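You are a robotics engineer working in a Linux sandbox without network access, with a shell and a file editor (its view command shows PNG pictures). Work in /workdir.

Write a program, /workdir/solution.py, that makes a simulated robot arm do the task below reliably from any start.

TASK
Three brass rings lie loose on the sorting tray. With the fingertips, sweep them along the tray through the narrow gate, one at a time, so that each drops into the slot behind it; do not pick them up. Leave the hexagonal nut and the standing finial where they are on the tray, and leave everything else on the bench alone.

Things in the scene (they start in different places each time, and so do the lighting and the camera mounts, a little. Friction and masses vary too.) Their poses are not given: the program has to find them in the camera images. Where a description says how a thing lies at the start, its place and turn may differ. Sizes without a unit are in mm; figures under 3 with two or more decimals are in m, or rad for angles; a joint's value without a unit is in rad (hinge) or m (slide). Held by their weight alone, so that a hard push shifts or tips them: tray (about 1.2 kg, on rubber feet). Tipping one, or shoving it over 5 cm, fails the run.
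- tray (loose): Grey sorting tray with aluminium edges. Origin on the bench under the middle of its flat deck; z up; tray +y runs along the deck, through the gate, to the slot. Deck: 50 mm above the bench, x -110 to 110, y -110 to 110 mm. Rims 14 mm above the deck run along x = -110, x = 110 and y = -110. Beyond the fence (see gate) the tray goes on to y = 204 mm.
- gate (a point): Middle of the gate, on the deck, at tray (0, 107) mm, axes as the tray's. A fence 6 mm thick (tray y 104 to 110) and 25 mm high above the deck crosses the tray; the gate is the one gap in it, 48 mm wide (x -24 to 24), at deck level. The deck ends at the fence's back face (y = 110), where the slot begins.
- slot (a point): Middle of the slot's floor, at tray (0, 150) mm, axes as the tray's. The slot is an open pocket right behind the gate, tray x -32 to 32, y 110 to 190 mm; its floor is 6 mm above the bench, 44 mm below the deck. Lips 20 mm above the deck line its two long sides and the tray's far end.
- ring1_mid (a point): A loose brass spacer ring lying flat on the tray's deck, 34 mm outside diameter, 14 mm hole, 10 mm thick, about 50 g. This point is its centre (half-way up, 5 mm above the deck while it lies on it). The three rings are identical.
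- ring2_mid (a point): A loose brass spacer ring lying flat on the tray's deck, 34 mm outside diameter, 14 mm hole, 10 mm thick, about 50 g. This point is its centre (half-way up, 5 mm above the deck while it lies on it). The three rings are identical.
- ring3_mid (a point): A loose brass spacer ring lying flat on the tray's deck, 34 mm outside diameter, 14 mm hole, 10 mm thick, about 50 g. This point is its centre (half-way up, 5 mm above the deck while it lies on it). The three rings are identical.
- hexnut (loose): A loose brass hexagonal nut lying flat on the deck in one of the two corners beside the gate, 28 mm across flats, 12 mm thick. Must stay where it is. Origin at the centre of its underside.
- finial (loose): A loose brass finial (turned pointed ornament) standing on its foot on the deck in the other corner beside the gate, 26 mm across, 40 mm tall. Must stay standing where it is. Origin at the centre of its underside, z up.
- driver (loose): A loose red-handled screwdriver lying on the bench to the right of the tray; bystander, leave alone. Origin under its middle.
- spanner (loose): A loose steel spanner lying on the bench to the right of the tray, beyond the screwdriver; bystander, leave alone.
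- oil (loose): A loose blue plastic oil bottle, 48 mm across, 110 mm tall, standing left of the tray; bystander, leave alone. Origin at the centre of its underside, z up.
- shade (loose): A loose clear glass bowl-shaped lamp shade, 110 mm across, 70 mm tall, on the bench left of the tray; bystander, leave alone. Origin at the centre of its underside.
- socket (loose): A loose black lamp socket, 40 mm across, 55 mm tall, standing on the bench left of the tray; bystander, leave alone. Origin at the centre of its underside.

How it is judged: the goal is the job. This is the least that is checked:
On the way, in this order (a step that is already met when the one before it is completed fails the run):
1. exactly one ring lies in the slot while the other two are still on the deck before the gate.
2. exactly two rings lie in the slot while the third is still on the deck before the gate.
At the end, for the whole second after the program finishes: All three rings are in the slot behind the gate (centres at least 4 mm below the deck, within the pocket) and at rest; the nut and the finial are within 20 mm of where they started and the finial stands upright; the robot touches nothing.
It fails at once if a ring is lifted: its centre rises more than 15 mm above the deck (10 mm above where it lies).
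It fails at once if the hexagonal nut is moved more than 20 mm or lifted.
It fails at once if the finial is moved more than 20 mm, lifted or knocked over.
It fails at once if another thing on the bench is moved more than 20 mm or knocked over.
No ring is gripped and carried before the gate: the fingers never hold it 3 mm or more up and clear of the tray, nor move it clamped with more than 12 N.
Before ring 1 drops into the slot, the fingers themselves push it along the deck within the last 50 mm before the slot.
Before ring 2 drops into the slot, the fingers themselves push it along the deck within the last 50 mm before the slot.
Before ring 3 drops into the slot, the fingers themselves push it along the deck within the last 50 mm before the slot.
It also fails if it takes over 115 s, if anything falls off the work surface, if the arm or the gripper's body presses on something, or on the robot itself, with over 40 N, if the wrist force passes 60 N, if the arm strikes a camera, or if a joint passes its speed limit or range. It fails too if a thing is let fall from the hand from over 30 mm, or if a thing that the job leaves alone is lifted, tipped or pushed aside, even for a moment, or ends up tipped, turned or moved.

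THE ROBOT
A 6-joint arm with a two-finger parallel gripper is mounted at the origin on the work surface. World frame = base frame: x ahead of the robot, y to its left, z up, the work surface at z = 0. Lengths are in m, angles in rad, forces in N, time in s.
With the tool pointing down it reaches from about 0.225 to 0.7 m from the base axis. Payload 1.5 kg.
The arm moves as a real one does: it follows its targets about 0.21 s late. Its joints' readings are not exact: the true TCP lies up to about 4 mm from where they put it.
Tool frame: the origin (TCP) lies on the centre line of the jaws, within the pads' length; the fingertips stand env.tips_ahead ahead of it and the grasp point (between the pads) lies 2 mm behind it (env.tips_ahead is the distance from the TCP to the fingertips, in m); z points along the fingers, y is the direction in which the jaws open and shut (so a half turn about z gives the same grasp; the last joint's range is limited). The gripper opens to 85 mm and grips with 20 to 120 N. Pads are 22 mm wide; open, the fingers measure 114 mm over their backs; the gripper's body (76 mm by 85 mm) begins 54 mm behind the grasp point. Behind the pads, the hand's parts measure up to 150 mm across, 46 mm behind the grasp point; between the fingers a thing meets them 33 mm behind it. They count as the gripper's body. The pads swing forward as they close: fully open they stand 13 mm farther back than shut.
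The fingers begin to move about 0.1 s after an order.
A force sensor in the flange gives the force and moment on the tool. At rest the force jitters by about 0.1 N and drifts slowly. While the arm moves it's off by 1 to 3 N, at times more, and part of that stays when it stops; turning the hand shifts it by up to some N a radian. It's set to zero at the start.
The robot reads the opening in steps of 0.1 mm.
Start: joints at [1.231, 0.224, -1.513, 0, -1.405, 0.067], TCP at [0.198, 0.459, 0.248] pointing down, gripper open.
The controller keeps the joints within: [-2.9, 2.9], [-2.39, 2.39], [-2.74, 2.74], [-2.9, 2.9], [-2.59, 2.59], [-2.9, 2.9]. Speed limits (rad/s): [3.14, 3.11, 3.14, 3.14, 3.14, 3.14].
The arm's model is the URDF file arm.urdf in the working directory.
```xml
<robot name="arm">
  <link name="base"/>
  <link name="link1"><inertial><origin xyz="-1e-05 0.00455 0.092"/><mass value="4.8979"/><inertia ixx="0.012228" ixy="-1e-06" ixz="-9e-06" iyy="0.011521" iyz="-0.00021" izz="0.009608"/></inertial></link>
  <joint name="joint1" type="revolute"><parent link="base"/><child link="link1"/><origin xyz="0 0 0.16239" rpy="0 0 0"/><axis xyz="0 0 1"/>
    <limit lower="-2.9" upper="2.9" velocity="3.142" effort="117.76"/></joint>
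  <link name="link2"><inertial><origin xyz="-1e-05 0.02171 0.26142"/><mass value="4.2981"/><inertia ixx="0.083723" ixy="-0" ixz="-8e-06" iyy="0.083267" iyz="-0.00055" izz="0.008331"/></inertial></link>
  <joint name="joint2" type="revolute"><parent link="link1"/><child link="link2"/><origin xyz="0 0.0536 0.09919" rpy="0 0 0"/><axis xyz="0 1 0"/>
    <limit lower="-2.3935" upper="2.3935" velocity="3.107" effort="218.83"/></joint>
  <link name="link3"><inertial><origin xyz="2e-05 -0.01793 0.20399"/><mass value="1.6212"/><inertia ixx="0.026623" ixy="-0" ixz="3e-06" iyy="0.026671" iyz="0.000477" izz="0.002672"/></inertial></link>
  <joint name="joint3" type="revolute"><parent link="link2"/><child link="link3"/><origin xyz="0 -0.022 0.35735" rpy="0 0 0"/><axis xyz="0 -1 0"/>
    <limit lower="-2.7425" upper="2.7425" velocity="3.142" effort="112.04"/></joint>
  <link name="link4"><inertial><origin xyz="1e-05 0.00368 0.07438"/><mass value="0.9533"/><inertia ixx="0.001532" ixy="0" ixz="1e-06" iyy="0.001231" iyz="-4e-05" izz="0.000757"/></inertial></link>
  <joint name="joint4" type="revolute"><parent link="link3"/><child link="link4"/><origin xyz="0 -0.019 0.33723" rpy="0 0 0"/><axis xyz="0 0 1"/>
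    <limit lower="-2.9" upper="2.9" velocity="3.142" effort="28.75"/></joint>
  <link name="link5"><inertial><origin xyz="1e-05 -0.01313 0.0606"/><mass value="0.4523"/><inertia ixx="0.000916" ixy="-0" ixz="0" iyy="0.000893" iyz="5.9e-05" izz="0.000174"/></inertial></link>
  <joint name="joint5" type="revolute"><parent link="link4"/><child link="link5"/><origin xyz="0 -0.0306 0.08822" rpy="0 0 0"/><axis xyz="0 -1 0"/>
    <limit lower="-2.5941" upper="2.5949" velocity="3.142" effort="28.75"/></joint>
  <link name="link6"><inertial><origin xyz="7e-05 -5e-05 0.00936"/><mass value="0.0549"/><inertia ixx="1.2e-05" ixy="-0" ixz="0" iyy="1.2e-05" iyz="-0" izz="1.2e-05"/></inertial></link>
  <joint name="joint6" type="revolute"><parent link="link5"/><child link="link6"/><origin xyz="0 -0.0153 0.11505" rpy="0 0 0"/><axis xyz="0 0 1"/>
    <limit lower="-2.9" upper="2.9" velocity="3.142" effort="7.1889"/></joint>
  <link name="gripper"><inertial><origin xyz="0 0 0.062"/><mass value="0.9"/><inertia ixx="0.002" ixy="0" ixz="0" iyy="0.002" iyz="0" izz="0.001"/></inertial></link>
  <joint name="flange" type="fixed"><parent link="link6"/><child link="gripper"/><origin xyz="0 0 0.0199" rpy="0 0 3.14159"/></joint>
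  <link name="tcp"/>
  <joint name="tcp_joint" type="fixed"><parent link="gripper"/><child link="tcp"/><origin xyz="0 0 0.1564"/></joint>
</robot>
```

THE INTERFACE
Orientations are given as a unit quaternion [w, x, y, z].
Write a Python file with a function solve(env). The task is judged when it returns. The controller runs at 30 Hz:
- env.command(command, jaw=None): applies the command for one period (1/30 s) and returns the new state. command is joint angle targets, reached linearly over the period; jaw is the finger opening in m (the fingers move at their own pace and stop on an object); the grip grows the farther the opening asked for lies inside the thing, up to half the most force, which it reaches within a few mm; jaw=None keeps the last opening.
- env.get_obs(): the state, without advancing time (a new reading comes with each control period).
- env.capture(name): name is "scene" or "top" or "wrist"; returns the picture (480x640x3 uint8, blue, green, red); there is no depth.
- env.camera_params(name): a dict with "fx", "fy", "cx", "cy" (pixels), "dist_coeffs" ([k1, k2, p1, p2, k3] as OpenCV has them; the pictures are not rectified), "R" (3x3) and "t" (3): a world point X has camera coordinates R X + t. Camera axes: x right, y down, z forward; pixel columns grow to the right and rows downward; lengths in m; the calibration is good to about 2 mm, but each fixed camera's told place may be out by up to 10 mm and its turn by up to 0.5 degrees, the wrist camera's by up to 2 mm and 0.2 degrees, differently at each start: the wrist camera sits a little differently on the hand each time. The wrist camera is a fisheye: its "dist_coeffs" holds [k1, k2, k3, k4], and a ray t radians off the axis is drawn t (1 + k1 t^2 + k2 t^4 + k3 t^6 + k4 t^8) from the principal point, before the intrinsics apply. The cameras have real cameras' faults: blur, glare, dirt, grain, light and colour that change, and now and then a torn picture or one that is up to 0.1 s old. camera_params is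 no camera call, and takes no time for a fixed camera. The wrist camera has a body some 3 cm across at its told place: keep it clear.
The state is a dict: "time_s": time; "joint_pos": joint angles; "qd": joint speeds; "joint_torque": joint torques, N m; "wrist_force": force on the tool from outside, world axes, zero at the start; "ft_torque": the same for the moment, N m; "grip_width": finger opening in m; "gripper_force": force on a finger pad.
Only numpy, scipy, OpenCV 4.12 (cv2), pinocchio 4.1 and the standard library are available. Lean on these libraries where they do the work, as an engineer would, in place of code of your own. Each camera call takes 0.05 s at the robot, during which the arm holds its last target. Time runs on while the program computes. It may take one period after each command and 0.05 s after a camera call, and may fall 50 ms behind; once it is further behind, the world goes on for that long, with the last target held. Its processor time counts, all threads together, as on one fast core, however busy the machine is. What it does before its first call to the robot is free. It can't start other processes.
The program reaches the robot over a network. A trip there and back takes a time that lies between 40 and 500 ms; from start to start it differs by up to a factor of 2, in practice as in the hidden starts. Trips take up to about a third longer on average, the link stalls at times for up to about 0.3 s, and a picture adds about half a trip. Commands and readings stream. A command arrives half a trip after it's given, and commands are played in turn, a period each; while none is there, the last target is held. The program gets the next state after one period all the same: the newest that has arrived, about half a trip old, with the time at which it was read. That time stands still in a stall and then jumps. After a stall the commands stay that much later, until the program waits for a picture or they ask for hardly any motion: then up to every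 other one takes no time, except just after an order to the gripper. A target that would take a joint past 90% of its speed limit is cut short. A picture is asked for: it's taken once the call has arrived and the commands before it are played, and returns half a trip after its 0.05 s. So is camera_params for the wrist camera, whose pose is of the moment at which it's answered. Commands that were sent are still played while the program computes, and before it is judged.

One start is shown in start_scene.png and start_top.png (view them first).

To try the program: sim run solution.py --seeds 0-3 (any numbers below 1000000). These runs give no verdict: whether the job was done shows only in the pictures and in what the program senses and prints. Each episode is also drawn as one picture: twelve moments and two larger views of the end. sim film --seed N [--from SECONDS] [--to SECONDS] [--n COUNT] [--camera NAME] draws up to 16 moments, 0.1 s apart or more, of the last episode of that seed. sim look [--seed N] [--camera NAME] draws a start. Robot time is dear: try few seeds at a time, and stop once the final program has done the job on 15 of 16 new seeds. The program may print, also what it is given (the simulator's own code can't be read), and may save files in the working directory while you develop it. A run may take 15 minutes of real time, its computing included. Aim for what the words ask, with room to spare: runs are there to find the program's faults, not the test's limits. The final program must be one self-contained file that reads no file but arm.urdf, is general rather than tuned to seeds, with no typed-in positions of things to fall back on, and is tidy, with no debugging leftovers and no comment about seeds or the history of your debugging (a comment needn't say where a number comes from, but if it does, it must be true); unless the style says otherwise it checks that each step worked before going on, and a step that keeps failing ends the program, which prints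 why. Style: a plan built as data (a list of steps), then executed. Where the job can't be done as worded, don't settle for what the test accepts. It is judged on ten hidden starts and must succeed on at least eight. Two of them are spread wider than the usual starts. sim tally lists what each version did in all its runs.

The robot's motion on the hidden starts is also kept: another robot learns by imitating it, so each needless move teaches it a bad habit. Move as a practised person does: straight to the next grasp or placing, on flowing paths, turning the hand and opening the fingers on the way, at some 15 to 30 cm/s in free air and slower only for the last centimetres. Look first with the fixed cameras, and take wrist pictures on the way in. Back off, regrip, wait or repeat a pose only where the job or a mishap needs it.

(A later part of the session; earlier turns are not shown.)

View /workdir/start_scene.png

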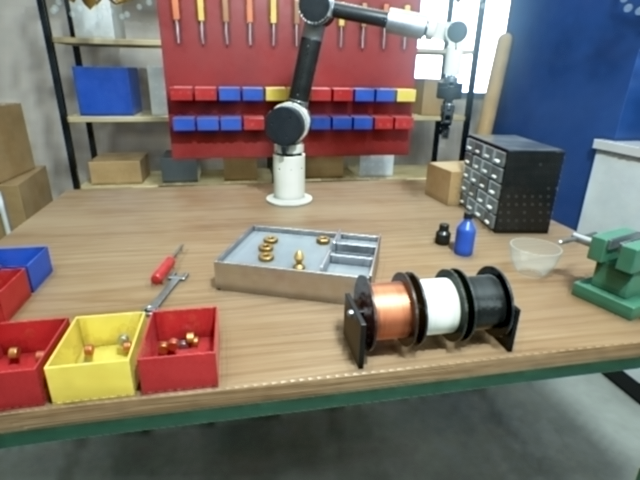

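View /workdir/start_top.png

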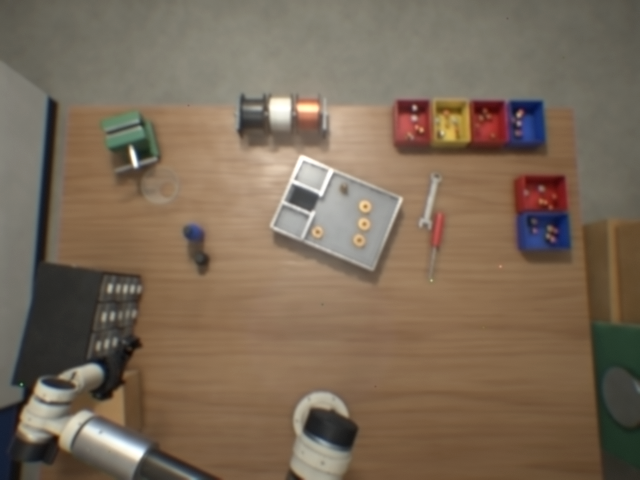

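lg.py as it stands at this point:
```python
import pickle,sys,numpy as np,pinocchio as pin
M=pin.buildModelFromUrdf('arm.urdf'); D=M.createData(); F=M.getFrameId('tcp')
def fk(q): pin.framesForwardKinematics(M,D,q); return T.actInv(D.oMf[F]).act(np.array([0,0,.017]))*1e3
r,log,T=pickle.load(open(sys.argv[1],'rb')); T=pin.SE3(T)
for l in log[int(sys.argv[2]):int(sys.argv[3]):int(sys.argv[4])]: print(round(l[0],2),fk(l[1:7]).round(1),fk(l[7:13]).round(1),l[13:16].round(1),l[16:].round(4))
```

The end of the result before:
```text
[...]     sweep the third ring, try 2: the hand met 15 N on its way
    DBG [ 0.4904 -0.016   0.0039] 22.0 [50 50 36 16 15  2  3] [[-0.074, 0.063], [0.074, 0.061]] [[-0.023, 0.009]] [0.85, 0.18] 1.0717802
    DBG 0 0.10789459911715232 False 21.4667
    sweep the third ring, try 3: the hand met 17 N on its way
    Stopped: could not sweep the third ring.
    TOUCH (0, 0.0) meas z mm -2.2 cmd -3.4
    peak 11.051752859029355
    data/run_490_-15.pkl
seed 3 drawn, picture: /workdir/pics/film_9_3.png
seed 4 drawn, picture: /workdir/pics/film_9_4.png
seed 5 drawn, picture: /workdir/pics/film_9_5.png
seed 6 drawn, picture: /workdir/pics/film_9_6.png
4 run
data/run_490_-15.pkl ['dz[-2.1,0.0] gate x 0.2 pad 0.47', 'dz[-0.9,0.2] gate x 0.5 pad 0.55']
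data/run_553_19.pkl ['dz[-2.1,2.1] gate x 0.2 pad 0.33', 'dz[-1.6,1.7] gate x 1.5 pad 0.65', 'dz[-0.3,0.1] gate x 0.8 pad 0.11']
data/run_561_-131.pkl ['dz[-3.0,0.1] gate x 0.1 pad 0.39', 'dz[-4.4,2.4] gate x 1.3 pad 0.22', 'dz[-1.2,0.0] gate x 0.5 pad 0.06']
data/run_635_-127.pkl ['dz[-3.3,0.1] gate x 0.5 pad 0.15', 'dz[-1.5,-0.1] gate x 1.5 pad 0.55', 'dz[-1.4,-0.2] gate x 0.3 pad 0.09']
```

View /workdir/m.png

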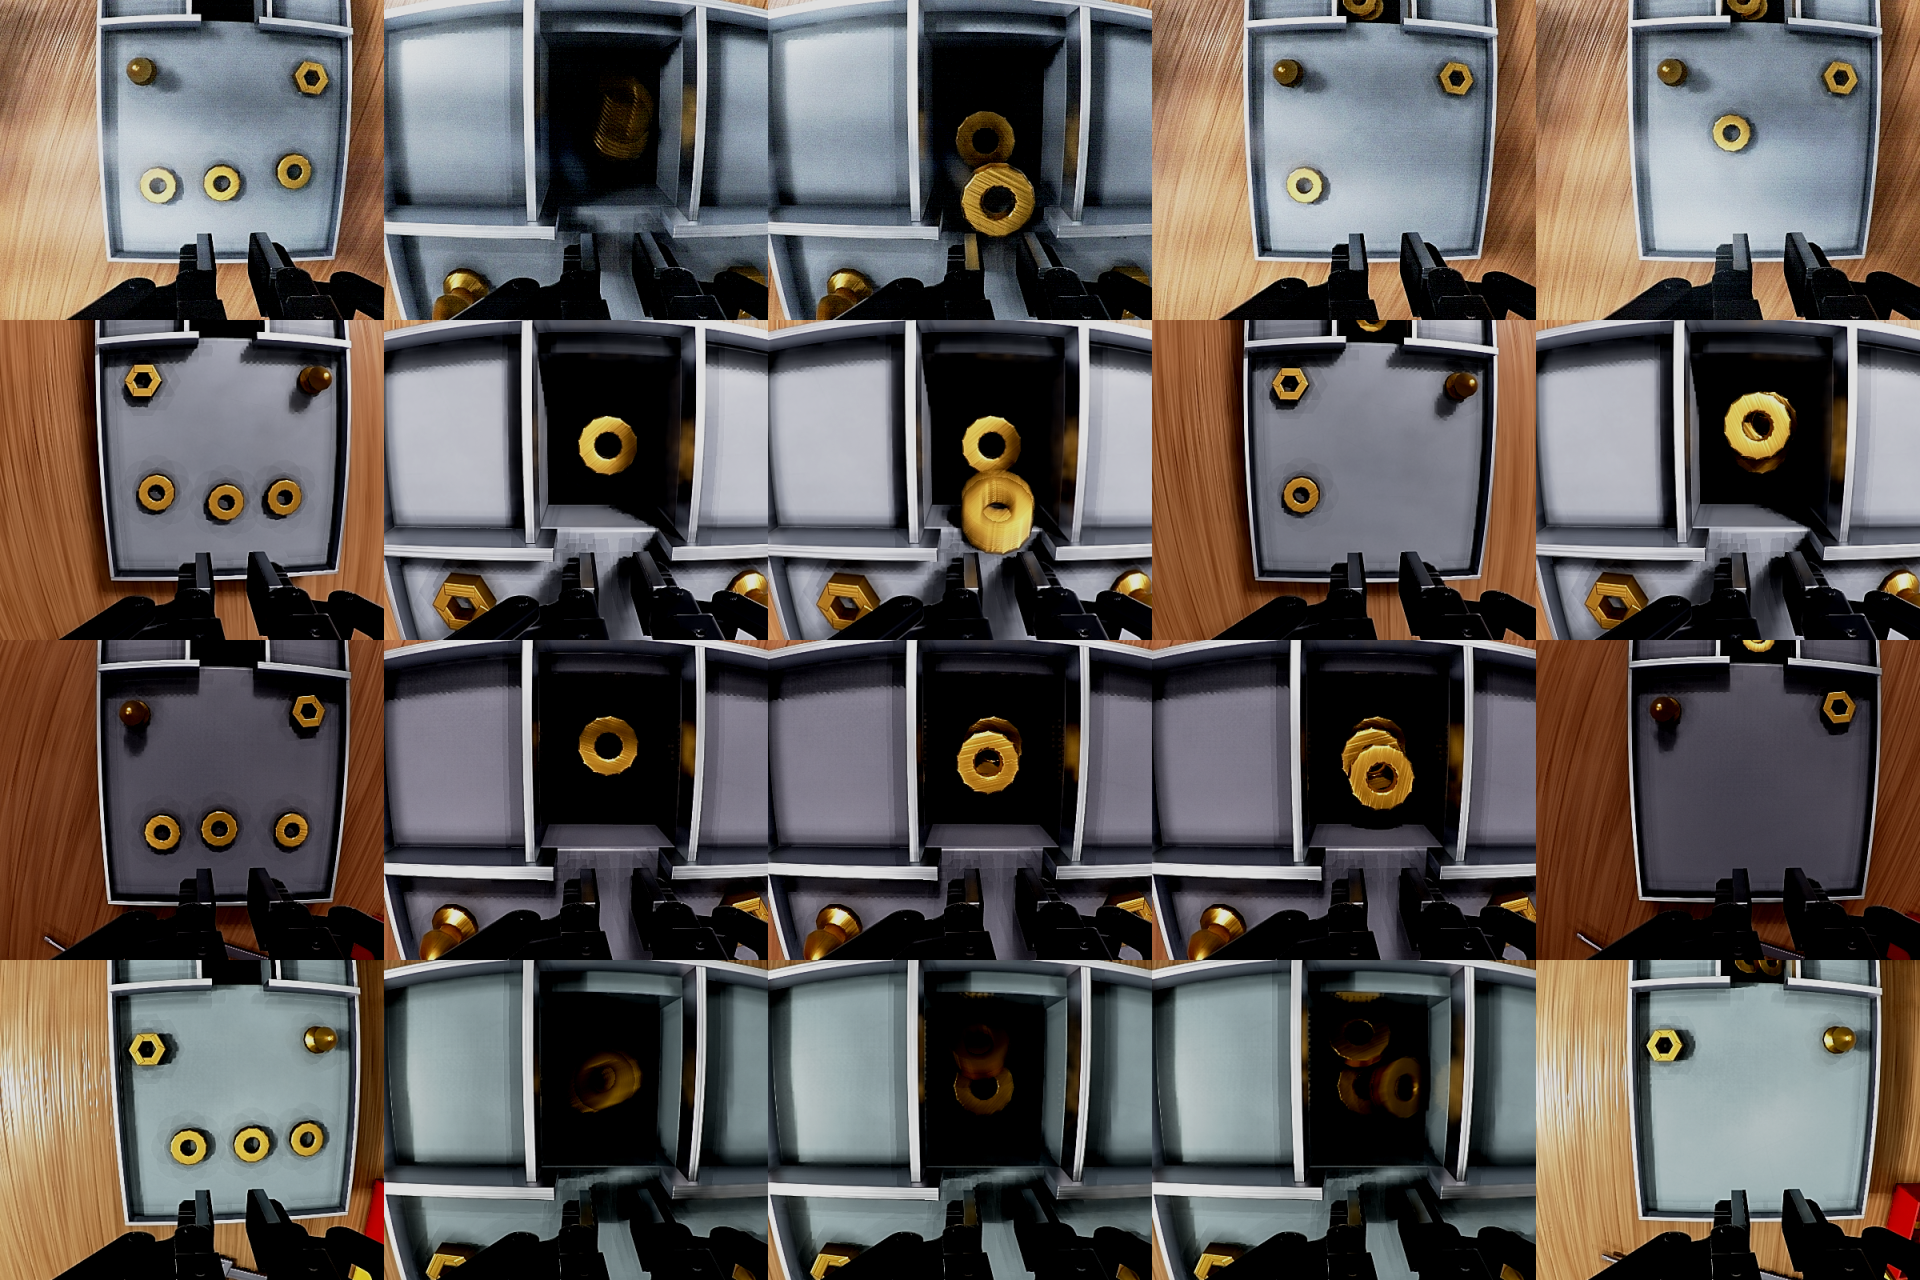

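```bash
cd /workdir; python3 lg.py data/run_490_-15.pkl 235 640 3; echo;  python3 lg.py data/run_561_-131.pkl 205 320 3
```

```bash
cd /workdir; sim film --seed 6 --from 15 --to 24 --n 16 --camera wrist
```

```text
9.93 [ 83.7 -49.5  54.9] [42.  28.  91.7] [-6.9 -0.2  1.1] [0.018 0.   ]
10.03 [ 78.5 -43.7  54.9] [54.5  7.7 90.9] [-5.7 -0.9  0.7] [0.018 0.   ]
10.14 [ 72.7 -36.5  54.9] [ 67.3 -13.5  86.6] [-5.2 -1.7  1.8] [0.018 0.   ]
10.18 [ 65.9 -29.4  54.9] [ 71.5 -20.7  83.9] [-5.8 -2.3  1. ] [0.018 0.   ]
10.28 [ 58.8 -22.6  54.9] [ 78.8 -34.2  75.5] [-6.4 -2.4  0.9] [0.018 0.   ]
10.43 [ 51.8 -16.2  54.9] [ 81.5 -42.9  63.2] [-6.6 -2.4 -0.1] [0.018 0.   ]
10.48 [ 45.3 -10.1  54.9] [ 82.  -43.8  60.9] [-6.6 -1.5 -0.2] [0.018 0.   ]
10.56 [39.2 -4.4 54.9] [ 83.  -44.3  59.7] [-5.8 -2.4  1.1] [0.018 0.   ]
10.64 [33.6  1.2 54.9] [ 78.  -42.3  55.7] [-6.9 -4.2  0.5] [0.018 0.   ]
10.78 [28.4  6.5 54.9] [ 67.8 -34.4  54.1] [-6.3 -3.3 -0.2] [0.018  0.0421]
10.9 [23.7 11.9 54.9] [ 61.4 -27.3  54.8] [-6.6 -3.7  0.7] [0.018  0.0385]
11.01 [19.4 17.2 54.9] [ 55.4 -20.6  54.9] [-6.5 -1.9  0.5] [0.018  0.0372]
11.06 [15.5 22.6 54.9] [ 52.3 -17.4  54.9] [-6.6 -2.4  0.4] [0.018  0.0419]
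11.16 [11.9 28.2 54.9] [ 46.  -11.4  54.9] [-5.1 -2.3  0.9] [0.018  0.0357]
11.33 [ 8.7 34.2 54.9] [35.7 -1.4 55. ] [-5.9 -1.8  0.4] [0.018  0.0304]
11.43 [ 5.8 40.6 54.9] [30.4  4.1 55. ] [-5.6 -1.4  0.4] [0.018  0.0321]
11.53 [ 3.4 47.5 54.9] [25.5  9.4 55. ] [-5.2 -1.7  1. ] [0.018  0.0325]
11.62 [ 1.5 55.3 54.9] [21.8 13.9 55. ] [-5.3 -1.3  0.7] [0.018  0.0333]
11.73 [ 0.2 64.1 54.9] [16.9 20.2 55. ] [-4.9 -0.4 -0.1] [0.018  0.0324]
11.8 [-0.3 73.9 54.9] [14.4 23.9 55. ] [-4.8 -1.6  0.8] [0.018  0.0337]
11.9 [-0.3 83.8 54.9] [10.9 29.7 55. ] [-5.8 -1.   0.8] [0.018  0.0329]
12.03 [-0.3 90.8 54.9] [ 6.9 38.  55. ] [-5.2 -0.6  0.2] [0.018  0.0343]
12.12 [-0.3 92.2 54.9] [ 4.5 44.2 55. ] [-4.5 -1.2  0.4] [0.018  0.0333]
12.22 [-0.3 92.3 54.9] [ 2.4 51.7 55.1] [-4.3 -0.6  0.8] [0.018  0.0353]
12.22 [-0.3 92.3 54.9] [ 2.4 51.7 55.1] [-4.3 -0.6  0.8] [0.018  0.0353]
12.4 [-0.3 92.3 54.9] [ 0.2 66.9 55.1] [-4.6 -0.3  1.3] [0.018  0.0344]
12.51 [-0.3 92.3 54.9] [-0.2 77.  55.1] [-3.5 -0.4  0.1] [0.018  0.0304]
12.62 [-0.3 92.3 54.9] [-0.3 85.8 55.1] [-3.5 -1.  -0.2] [0.018  0.0461]
12.7 [-0.3 92.3 54.9] [-0.2 89.  55.1] [-4.6 -0.5 -0. ] [0.018  0.1097]
13.4 [-0.3 92.3 55.1] [-0.3 92.2 54.9] [-3.5 -0.5 -0.1] [0.018  0.2691]
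13.45 [-0.3 92.1 58.8] [-0.2 92.2 54.9] [-3.4 -0.6  0.1] [0.018  0.2701]
13.61 [-0.4 90.3 69.1] [-0.3 92.3 54.9] [-3.5 -0.5  0.4] [0.018 0.272]
13.71 [-1.  83.8 85.3] [-0.3 92.3 54.9] [-3.7 -0.6 -0. ] [0.018  0.2728]
13.82 [ -2.   70.4 105.5] [-0.2 92.3 54.9] [-3.7 -0.3  0.5] [0.018  0.2584]
13.91 [ -3.5  52.1 126.4] [-0.2 92.3 55. ] [-3.7 -0.8  0.1] [0.018  0.1849]
13.98 [ -5.2  32.3 146.1] [-0.  92.3 55.3] [-3.9 -0.1 -0.7] [0.018 0.   ]
14.12 [ -6.8  12.1 165.3] [-1.7 92.5 59.3] [-4.4 -0.   0.1] [0.018 0.   ]
14.22 [ -8.3  -6.1 183.1] [-3.1 91.2 69.2] [-5.   1.1  0.1] [0.018 0.   ]
14.3 [ -9.4 -19.1 196.7] [-2.1 85.2 82.6] [-4.8  1.   0.6] [0.018 0.   ]
14.4 [-10.  -26.9 205.7] [ -2.2  73.3 101. ] [-5.8  0.4 -0.3] [0.018 0.   ]
14.52 [-10.3 -30.  209.5] [ -3.1  54.3 123.8] [-4.6  1.   0.9] [0.018 0.   ]
14.53 [-10.3 -30.3 209.9] [ -3.2  51.2 127.1] [-4.8 -0.3 -0.2] [0.018 0.   ]
14.59 [-10.3 -30.3 209.9] [ -3.9  40.4 138.5] [-3.8  0.9  0.4] [0.018 0.   ]
14.59 [-10.3 -30.3 209.9] [ -3.9  40.4 138.5] [-3.8  0.9  0.4] [0.018 0.   ]
14.92 [-10.3 -30.3 209.9] [ -7.8 -12.9 193.2] [-4.9 -0.1 -0.1] [0.018 0.   ]
15.02 [-10.3 -30.3 209.9] [ -8.5 -21.  202.5] [-4.5 -0.2  0.6] [0.018 0.   ]
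15.08 [-10.3 -30.3 209.9] [ -9.1 -24.  205.9] [-4.1 -0.   0.5] [0.018 0.   ]
15.21 [-10.3 -30.3 209.9] [ -9.9 -27.5 209.3] [-3.8 -0.2  0.2] [0.018 0.   ]
16.01 [-11.  -30.6 209.8] [-10.3 -30.3 209.9] [-3.6  0.4  0.3] [0.018 0.   ]
16.11 [-16.2 -33.1 209. ] [-10.3 -30.3 209.9] [-3.7  0.9  0. ] [0.018 0.   ]
16.14 [-26.1 -37.8 203.7] [-10.3 -30.3 209.9] [-3.5  0.7 -0.1] [0.018 0.   ]
16.23 [-37.9 -43.5 191.7] [-10.3 -30.3 209.9] [-3.6  0.6  0.3] [0.018 0.   ]
16.42 [-50.  -49.2 173.2] [-10.4 -30.4 209.9] [-3.5  0.7 -0.1] [0.018 0.   ]
16.52 [-60.4 -54.2 151.8] [-11.  -31.6 209.9] [-3.4  0.8  0.4] [0.018 0.   ]
16.61 [-69.1 -58.3 129.3] [-14.1 -33.3 208.7] [-3.3 -0.7 -0.8] [0.018 0.   ]
16.71 [-76.3 -61.8 105.8] [-19.6 -34.7 206.5] [-2.6 -0.3  1.1] [0.018 0.   ]
16.81 [-81.2 -64.1  84.3] [-27.  -38.6 201. ] [-3.6  1.1  0.2] [0.018 0.   ]
16.91 [-83.6 -65.3  68.1] [-37.2 -43.5 189.9] [-2.7  1.4  2.1] [0.018 0.   ]
17.01 [-84.3 -65.6  58.1] [-48.  -48.8 173.4] [-3.8 -1.7  0.2] [0.018 0.   ]
17.05 [-82.9 -63.9  54.9] [-52.3 -50.9 165.5] [-3.4 -0.5  0.2] [0.018 0.   ]
17.17 [-77.7 -57.5  54.9] [-62.7 -56.5 143.8] [-3.   1.   0.4] [0.018 0.   ]
17.31 [-71.7 -49.9  54.9] [-73.  -61.8 113.2] [-1.7  1.1  0.7] [0.018 0.   ]
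17.42 [-65.1 -42.5  54.9] [-78.8 -64.   91.5] [-1.8  0.9 -1.2] [0.018 0.   ]
17.51 [-58.4 -35.3  54.9] [-81.6 -65.1  78.8] [-0.1  0.8  0.2] [0.018 0.   ]
17.6 [-51.8 -28.5  54.9] [-82.6 -65.8  69.1] [-1.2 -0.  -0.1] [0.018 0.   ]
17.72 [-45.5 -21.9  54.9] [-83.2 -65.3  60.6] [-0.6 -0.5  0. ] [0.018 0.   ]
17.81 [-39.6 -15.5  54.9] [-80.9 -62.2  57.7] [-1.  -0.6 -0. ] [0.018 0.   ]
17.88 [-34.1  -9.2  54.9] [-77.2 -57.4  56.5] [-0.  -0.3  1.1] [0.018  0.1175]
17.98 [-29.   -3.1  54.9] [-72.2 -49.3  55.1] [-1.7 -2.  10.3] [0.018  4.0869]
18.09 [-29.   -3.1  54.9] [-65.9 -41.7  54.9] [-2.  -2.9 14.1] [0.018  5.9615]
18.22 [-34.1  -9.2  54.9] [-57.3 -33.3  54.9] [-2.3 -2.9 14.8] [0.018  6.0781]
18.31 [-39.6 -15.5  54.9] [-51.  -27.3  54.9] [-2.8 -3.3 15.5] [0.018  6.0806]
18.41 [-45.5 -21.9  54.9] [-44.5 -21.   54.9] [-2.4 -2.5 15.5] [0.018  6.1104]
18.52 [-51.8 -28.5  54.9] [-37.8 -14.3  54.9] [-2.7 -2.6 15.7] [0.018  6.1122]
18.62 [-58.4 -35.3  54.9] [-32.5  -8.9  54.9] [-3. -2. 15.] [0.018 6.188]
18.63 [-65.1 -42.5  54.9] [-32.   -8.4  54.9] [-3.2 -2.4 15.3] [0.018  6.2412]
18.72 [-71.7 -49.9  54.9] [-31.4  -7.7  54.9] [-2.6 -3.3 15.5] [0.018  6.3379]
18.92 [-73.9 -52.5  55.2] [-36.  -13.6  53.8] [-1.3  0.5  1.4] [0.018  0.0159]
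19.02 [-73.9 -52.5  55.2] [-43.3 -19.3  52.3] [-1.6  1.  -0.1] [0.018 0.   ]
19.12 [-73.9 -52.5  55. ] [-50.2 -26.6  53.1] [-0.5 -0.3  1.2] [0.018 0.   ]
19.21 [-73.8 -52.5  56.9] [-56.4 -33.5  54.1] [-1.6  1.   0. ] [0.018 0.   ]
19.3 [-73.3 -52.3  65. ] [-62.8 -40.2  54.6] [-0.2  1.3  0.3] [0.018 0.   ]
19.42 [-71.  -51.5  79.2] [-69.8 -47.5  54.9] [ 0.  -0.2  1.2] [0.018 0.   ]
19.5 [-65.5 -49.6  97.8] [-72.2 -50.3  55.3] [-0.8  0.7  0.1] [0.018 0.   ]
19.6 [-57.6 -46.8 116.9] [-73.5 -51.6  55.2] [-0.4  0.1  0.6] [0.018 0.   ]
19.71 [-49.  -43.8 134.5] [-73.8 -52.   55.4] [-0.4  0.2  0.1] [0.018 0.   ]
19.8 [-39.5 -40.5 152.2] [-73.6 -52.2  57.3] [ 0.5  0.4 -0.5] [0.018 0.   ]
19.91 [-28.9 -36.8 171.5] [-76.2 -50.7  64. ] [-0.7  1.1 -1.8] [0.018 0.   ]
20.01 [-19.9 -33.7 188.9] [-73.4 -51.7  77.9] [-0.8  0.   0.5] [0.018 0.   ]
20.11 [-13.9 -31.6 201.5] [-67.9 -50.9  94.8] [-1.8  0.1 -0.3] [0.018 0.   ]
20.15 [-10.9 -30.5 208.4] [-65.1 -50.1 102.2] [-1.5  1.3  1.1] [0.018 0.   ]
20.15 [-10.2 -30.3 209.9] [-65.1 -50.1 102.2] [-1.5  1.3  1.1] [0.018 0.   ]
20.39 [-10.2 -30.3 209.9] [-44.6 -43.6 145.2] [-4.4  1.3 -0.1] [0.018 0.   ]
20.49 [-10.2 -30.3 209.9] [-34.7 -40.5 163.8] [-3.9  1.4  1.4] [0.018 0.   ]
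20.58 [-10.2 -30.3 209.9] [-27.2 -38.4 177.7] [-3.2  0.4  1.4] [0.018 0.   ]
20.7 [-10.2 -30.3 209.9] [-21.5 -35.8 191.1] [-4.5 -0.  -0. ] [0.018 0.   ]
20.76 [-10.2 -30.3 209.9] [-18.4 -34.7 197.8] [-4.3 -0.4  1.1] [0.018 0.   ]
20.86 [-10.2 -30.3 209.9] [-13.8 -33.1 206.1] [-4.5 -0.3  0.9] [0.018 0.   ]
21.66 [-10.4 -30.2 209.9] [-10.3 -30.3 209.9] [-4.2 -0.4  0.1] [0.018 0.   ]
21.85 [-13.2 -29.4 208. ] [-10.3 -30.3 209.9] [-4.1 -0.4  0.1] [0.018 0.   ]
21.92 [-17.5 -28.2 199.3] [-10.2 -30.3 209.9] [-3.9 -0.5  0. ] [0.018 0.   ]
22.04 [-21.9 -26.9 183.5] [-10.2 -30.1 209.9] [-4.2 -0.3 -0.1] [0.018 0.   ]
22.12 [-26.2 -25.7 161.1] [-10.1 -30.1 209.9] [-4.6 -0.6  0. ] [0.018 0.   ]
22.22 [-30.  -24.6 135. ] [-10.1 -30.1 209.9] [-4.3 -0.5 -0.2] [0.018 0.   ]
22.31 [-32.9 -23.8 108.6] [-10.7 -29.9 209.3] [-4.5  0.3  0.8] [0.018 0.   ]
22.38 [-34.8 -23.2  85.3] [-12.8 -28.9 205.7] [-3.9 -0.9  0.5] [0.018 0.   ]
22.48 [-35.7 -23.   68.4] [-16.4 -27.3 196.6] [-3.5  1.   0.5] [0.018 0.   ]
22.55 [-36.  -22.9  58.1] [-19.2 -26.1 186.8] [-4.2  1.1  1.2] [0.018 0.   ]
22.75 [-35.1 -20.8  55. ] [-25.3 -23.5 149. ] [-3.2  1.5  0.8] [0.018 0.   ]
22.85 [-32.3 -13.3  55. ] [-28.2 -22.2 124.3] [-2.6  0.5 -0.4] [0.018 0.   ]
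22.92 [-29.3  -4.6  55. ] [-30.1 -21.4 106.4] [-3.4  1.3 -0.1] [0.018 0.   ]
23.04 [-25.1   4.4  55. ] [-32.4 -20.8  83.3] [-2.1  0.1  0.6] [0.018 0.   ]
23.14 [-20.7  12.6  55. ] [-33.4 -20.5  69.7] [-2.9  0.3 -0.9] [0.018 0.   ]
23.23 [-16.6  20.   55. ] [-34.  -20.2  62.3] [-1.9 -0.3  0.7] [0.018 0.   ]
23.33 [-12.9  26.9  55. ] [-33.4 -17.2  58.4] [-2.4 -0.3  0.3] [0.018 0.   ]
23.43 [-9.6 33.7 55. ] [-31.  -10.5  56.9] [-2.6 -0.3  1.5] [0.018  0.5316]
23.54 [-6.7 40.4 55. ] [-26.8  -1.5  56.4] [-2.4 -1.5  4. ] [0.018  1.5072]
23.64 [-4.2 47.4 55. ] [-22.6   7.2  56.3] [-1.3 -0.9  5.8] [0.018  1.8713]
23.75 [-2.1 55.  55. ] [-19.1  15.8  55.6] [-2.4 -3.4 13.2] [0.018  5.4573]
23.85 [-2.1 55.  55. ] [-16.2  22.9  55.3] [-2.5 -3.9 20.7] [0.018  8.0065]
23.92 [-4.2 47.4 55. ] [-14.   27.5  55.3] [-3.2 -4.  19.7] [0.018  7.9319]
24.03 [-6.7 40.4 55. ] [-10.1  35.3  55.3] [-2.3 -3.9 19.8] [0.018  7.9162]
24.1 [-9.6 33.7 55. ] [-8.1 39.9 55.3] [-2.2 -4.2 19.4] [0.018  7.8742]
24.18 [-12.9  26.9  55. ] [-6.1 45.4 55.3] [-3.3 -3.9 19.7] [0.018  7.8331]
24.32 [-16.6  20.   55. ] [-3.7 52.6 55.3] [-2.7 -3.6 19.7] [0.018  7.8817]
24.41 [-20.7  12.6  55. ] [-3.5 53.2 55.3] [-3.3 -4.4 19.6] [0.018  7.8288]
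24.53 [-25.1   4.4  55. ] [-4.5 50.8 55.1] [-6.   0.3 11.9] [0.018  4.2008]
24.63 [-26.6   1.5  55.2] [-6.8 45.4 54.2] [-3.6  2.2  0.7] [0.018  0.0484]
24.72 [-25.4   1.4  57.7] [-8.7 40.1 54. ] [-4.1  0.7  0.7] [0.018 0.   ]
24.75 [-20.7   1.1  61.2] [-9.5 37.8 54. ] [-3.5  1.1  0.3] [0.018 0.   ]
24.94 [-13.6   0.8  63.7] [-15.2  24.5  53.7] [-1.7  0.8  0.8] [0.018 0.   ]
25.05 [-6.2  0.3 63.7] [-20.5  16.1  52.6] [-2.1  1.5  0.5] [0.018 0.   ]
25.12 [-1.1  0.1 60. ] [-23.6  10.3  52.5] [-1.6  1.1  0.6] [0.018 0.   ]
25.22 [-0.   0.  55.6] [-25.1   5.7  53.8] [-2.2  1.   0.3] [0.018 0.   ]
25.32 [-0.  0. 55.] [-25.    3.8  55. ] [-3.1  0.9  0.3] [0.018 0.   ]

8.48 [ 0.  92.7 54.9] [ 0.1 83.7 55.1] [-1.1 -1.9  0.2] [0.018  0.0287]
8.57 [ 0.  92.7 54.9] [ 0.2 88.4 55.1] [-0.5 -1.3  0.1] [0.018  0.0018]
9.12 [ 0.  92.7 55. ] [-0.  92.5 54.9] [-1.3 -2.3  0.6] [0.018 0.   ]
9.22 [-0.  92.6 56.9] [ 0.  92.6 54.9] [-1.2 -2.   0.2] [0.018 0.   ]
9.28 [-1.2 90.2 64.4] [ 0.  92.6 54.9] [-1.3 -2.4  0.4] [0.018 0.   ]
9.28 [-5.8 80.9 74.3] [ 0.  92.6 54.9] [-1.3 -2.4  0.4] [0.018 0.   ]
9.48 [-14.1  64.1  82.5] [ 0.  92.7 54.9] [-1.5 -2.5  0.7] [0.018 0.   ]
9.62 [-25.   42.1  87.7] [ 0.1 92.6 55.1] [-1.1 -2.2  0.5] [0.018 0.   ]
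9.67 [-36.3  19.2  89.8] [ 0.2 92.6 55.4] [-1.1 -2.4  0.7] [0.018 0.   ]
9.82 [-47.6  -3.8  89.3] [-1.  92.8 59.7] [-1.6 -0.8 -0.4] [0.018 0.   ]
9.91 [-58.9 -26.6  86. ] [-4.7 89.1 65.3] [-1.5 -0.3 -0.6] [0.018 0.   ]
10.02 [-69.  -47.   79.4] [-9.7 74.9 75.4] [-1.  -1.2  1.1] [0.018 0.   ]
10.11 [-75.8 -60.9  70.3] [-16.9  57.9  82.2] [ 0.1 -0.5  0.7] [0.018 0.   ]
10.21 [-78.9 -67.1  60.6] [-26.9  37.2  86.6] [-0.9 -0.8 -0.1] [0.018 0.   ]
10.31 [-79.  -67.6  54.9] [-37.   14.7  90.8] [-0.9  0.1  0.7] [0.018 0.   ]
10.41 [-74.8 -62.3  54.9] [-47.4  -8.3  91.7] [-1.1  0.2  0.4] [0.018 0.   ]
10.52 [-69.1 -54.6  54.9] [-60.7 -32.1  86.8] [-1.3 -1.1  0.8] [0.018 0.   ]
10.62 [-62.8 -46.9  54.9] [-69.5 -46.8  80.2] [-0.1 -0.3  0. ] [0.018 0.   ]
10.72 [-56.4 -39.4  54.9] [-74.8 -58.2  71. ] [ 0.6 -1.2  0. ] [0.018 0.   ]
10.82 [-50.  -32.2  54.9] [-77.4 -62.9  62.2] [ 0.3 -0.2 -0.2] [0.018 0.   ]
10.92 [-43.9 -25.3  54.9] [-76.9 -63.5  58.1] [-0.5 -1.1  0.7] [0.018 0.   ]
10.98 [-38.2 -18.6  54.9] [-74.7 -62.1  57.4] [-0.6 -1.   0.7] [0.018  0.2198]
11.11 [-32.8 -12.   54.9] [-66.8 -54.8  57.3] [ 0.4 -0.4 -0.2] [0.018  0.0488]
11.19 [-27.8  -5.5  54.9] [-61.  -48.6  57.3] [ 0.5 -1.3  0.1] [0.018  0.0596]
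11.31 [-23.2   1.   54.9] [-53.2 -39.5  57.1] [ 0.3  0.1 -0.4] [0.018  0.0718]
11.41 [-19.    7.4  54.9] [-47.4 -31.8  56.3] [ 0.1 -0.5  0.4] [0.018  0.0856]
11.51 [-15.2  14.   54.9] [-42.  -24.5  55.5] [-0.3 -1.  -0.1] [0.018  0.0822]
11.62 [-11.7  20.7  54.9] [-36.4 -16.8  54.9] [ 0.3 -0.5  1.2] [0.018  0.0816]
11.68 [-8.6 27.7 54.9] [-33.2 -12.2  54.6] [ 0.1 -2.   0.9] [0.018  0.0817]
11.78 [-5.9 35.1 54.9] [-28.5  -5.5  54.2] [-1.7 -1.6 -0.2] [0.018  0.0819]
11.92 [-3.7 42.9 54.9] [-22.6   3.2  54.1] [-0.3 -2.1  0.6] [0.018  0.0819]
12.02 [-1.9 51.3 54.9] [-18.3   9.6  54.1] [-0.6 -1.9  0.7] [0.018 0.082]
12.1 [-0.7 60.3 54.9] [-14.8  15.   54.1] [-0.3 -1.   0.5] [0.018  0.0817]
12.22 [-0.1 70.  54.9] [-11.1  23.8  52.9] [ 0.2 -1.4  1.2] [0.018  0.0842]
12.31 [ 0.  80.  54.9] [-9.4 30.2 51.6] [-1.6 -1.   0.1] [0.018  0.0766]
12.38 [ 0.  88.9 54.9] [-7.6 35.8 50.6] [ 0.2 -2.5  1. ] [0.018 0.123]
12.52 [ 0.  92.5 54.9] [-4.7 46.2 50.6] [-1.5 -2.8  0.1] [0.018  0.1372]
12.61 [ 0.  92.7 54.9] [-3.1 54.1 51.2] [-1.5 -2.   0.1] [0.018  0.0585]
12.72 [ 0.  92.7 54.9] [-1.3 64.6 53. ] [-0.8 -2.1  0.3] [0.018  0.0589]
```

```text
picture: /workdir/pics/part_0_6.png
```

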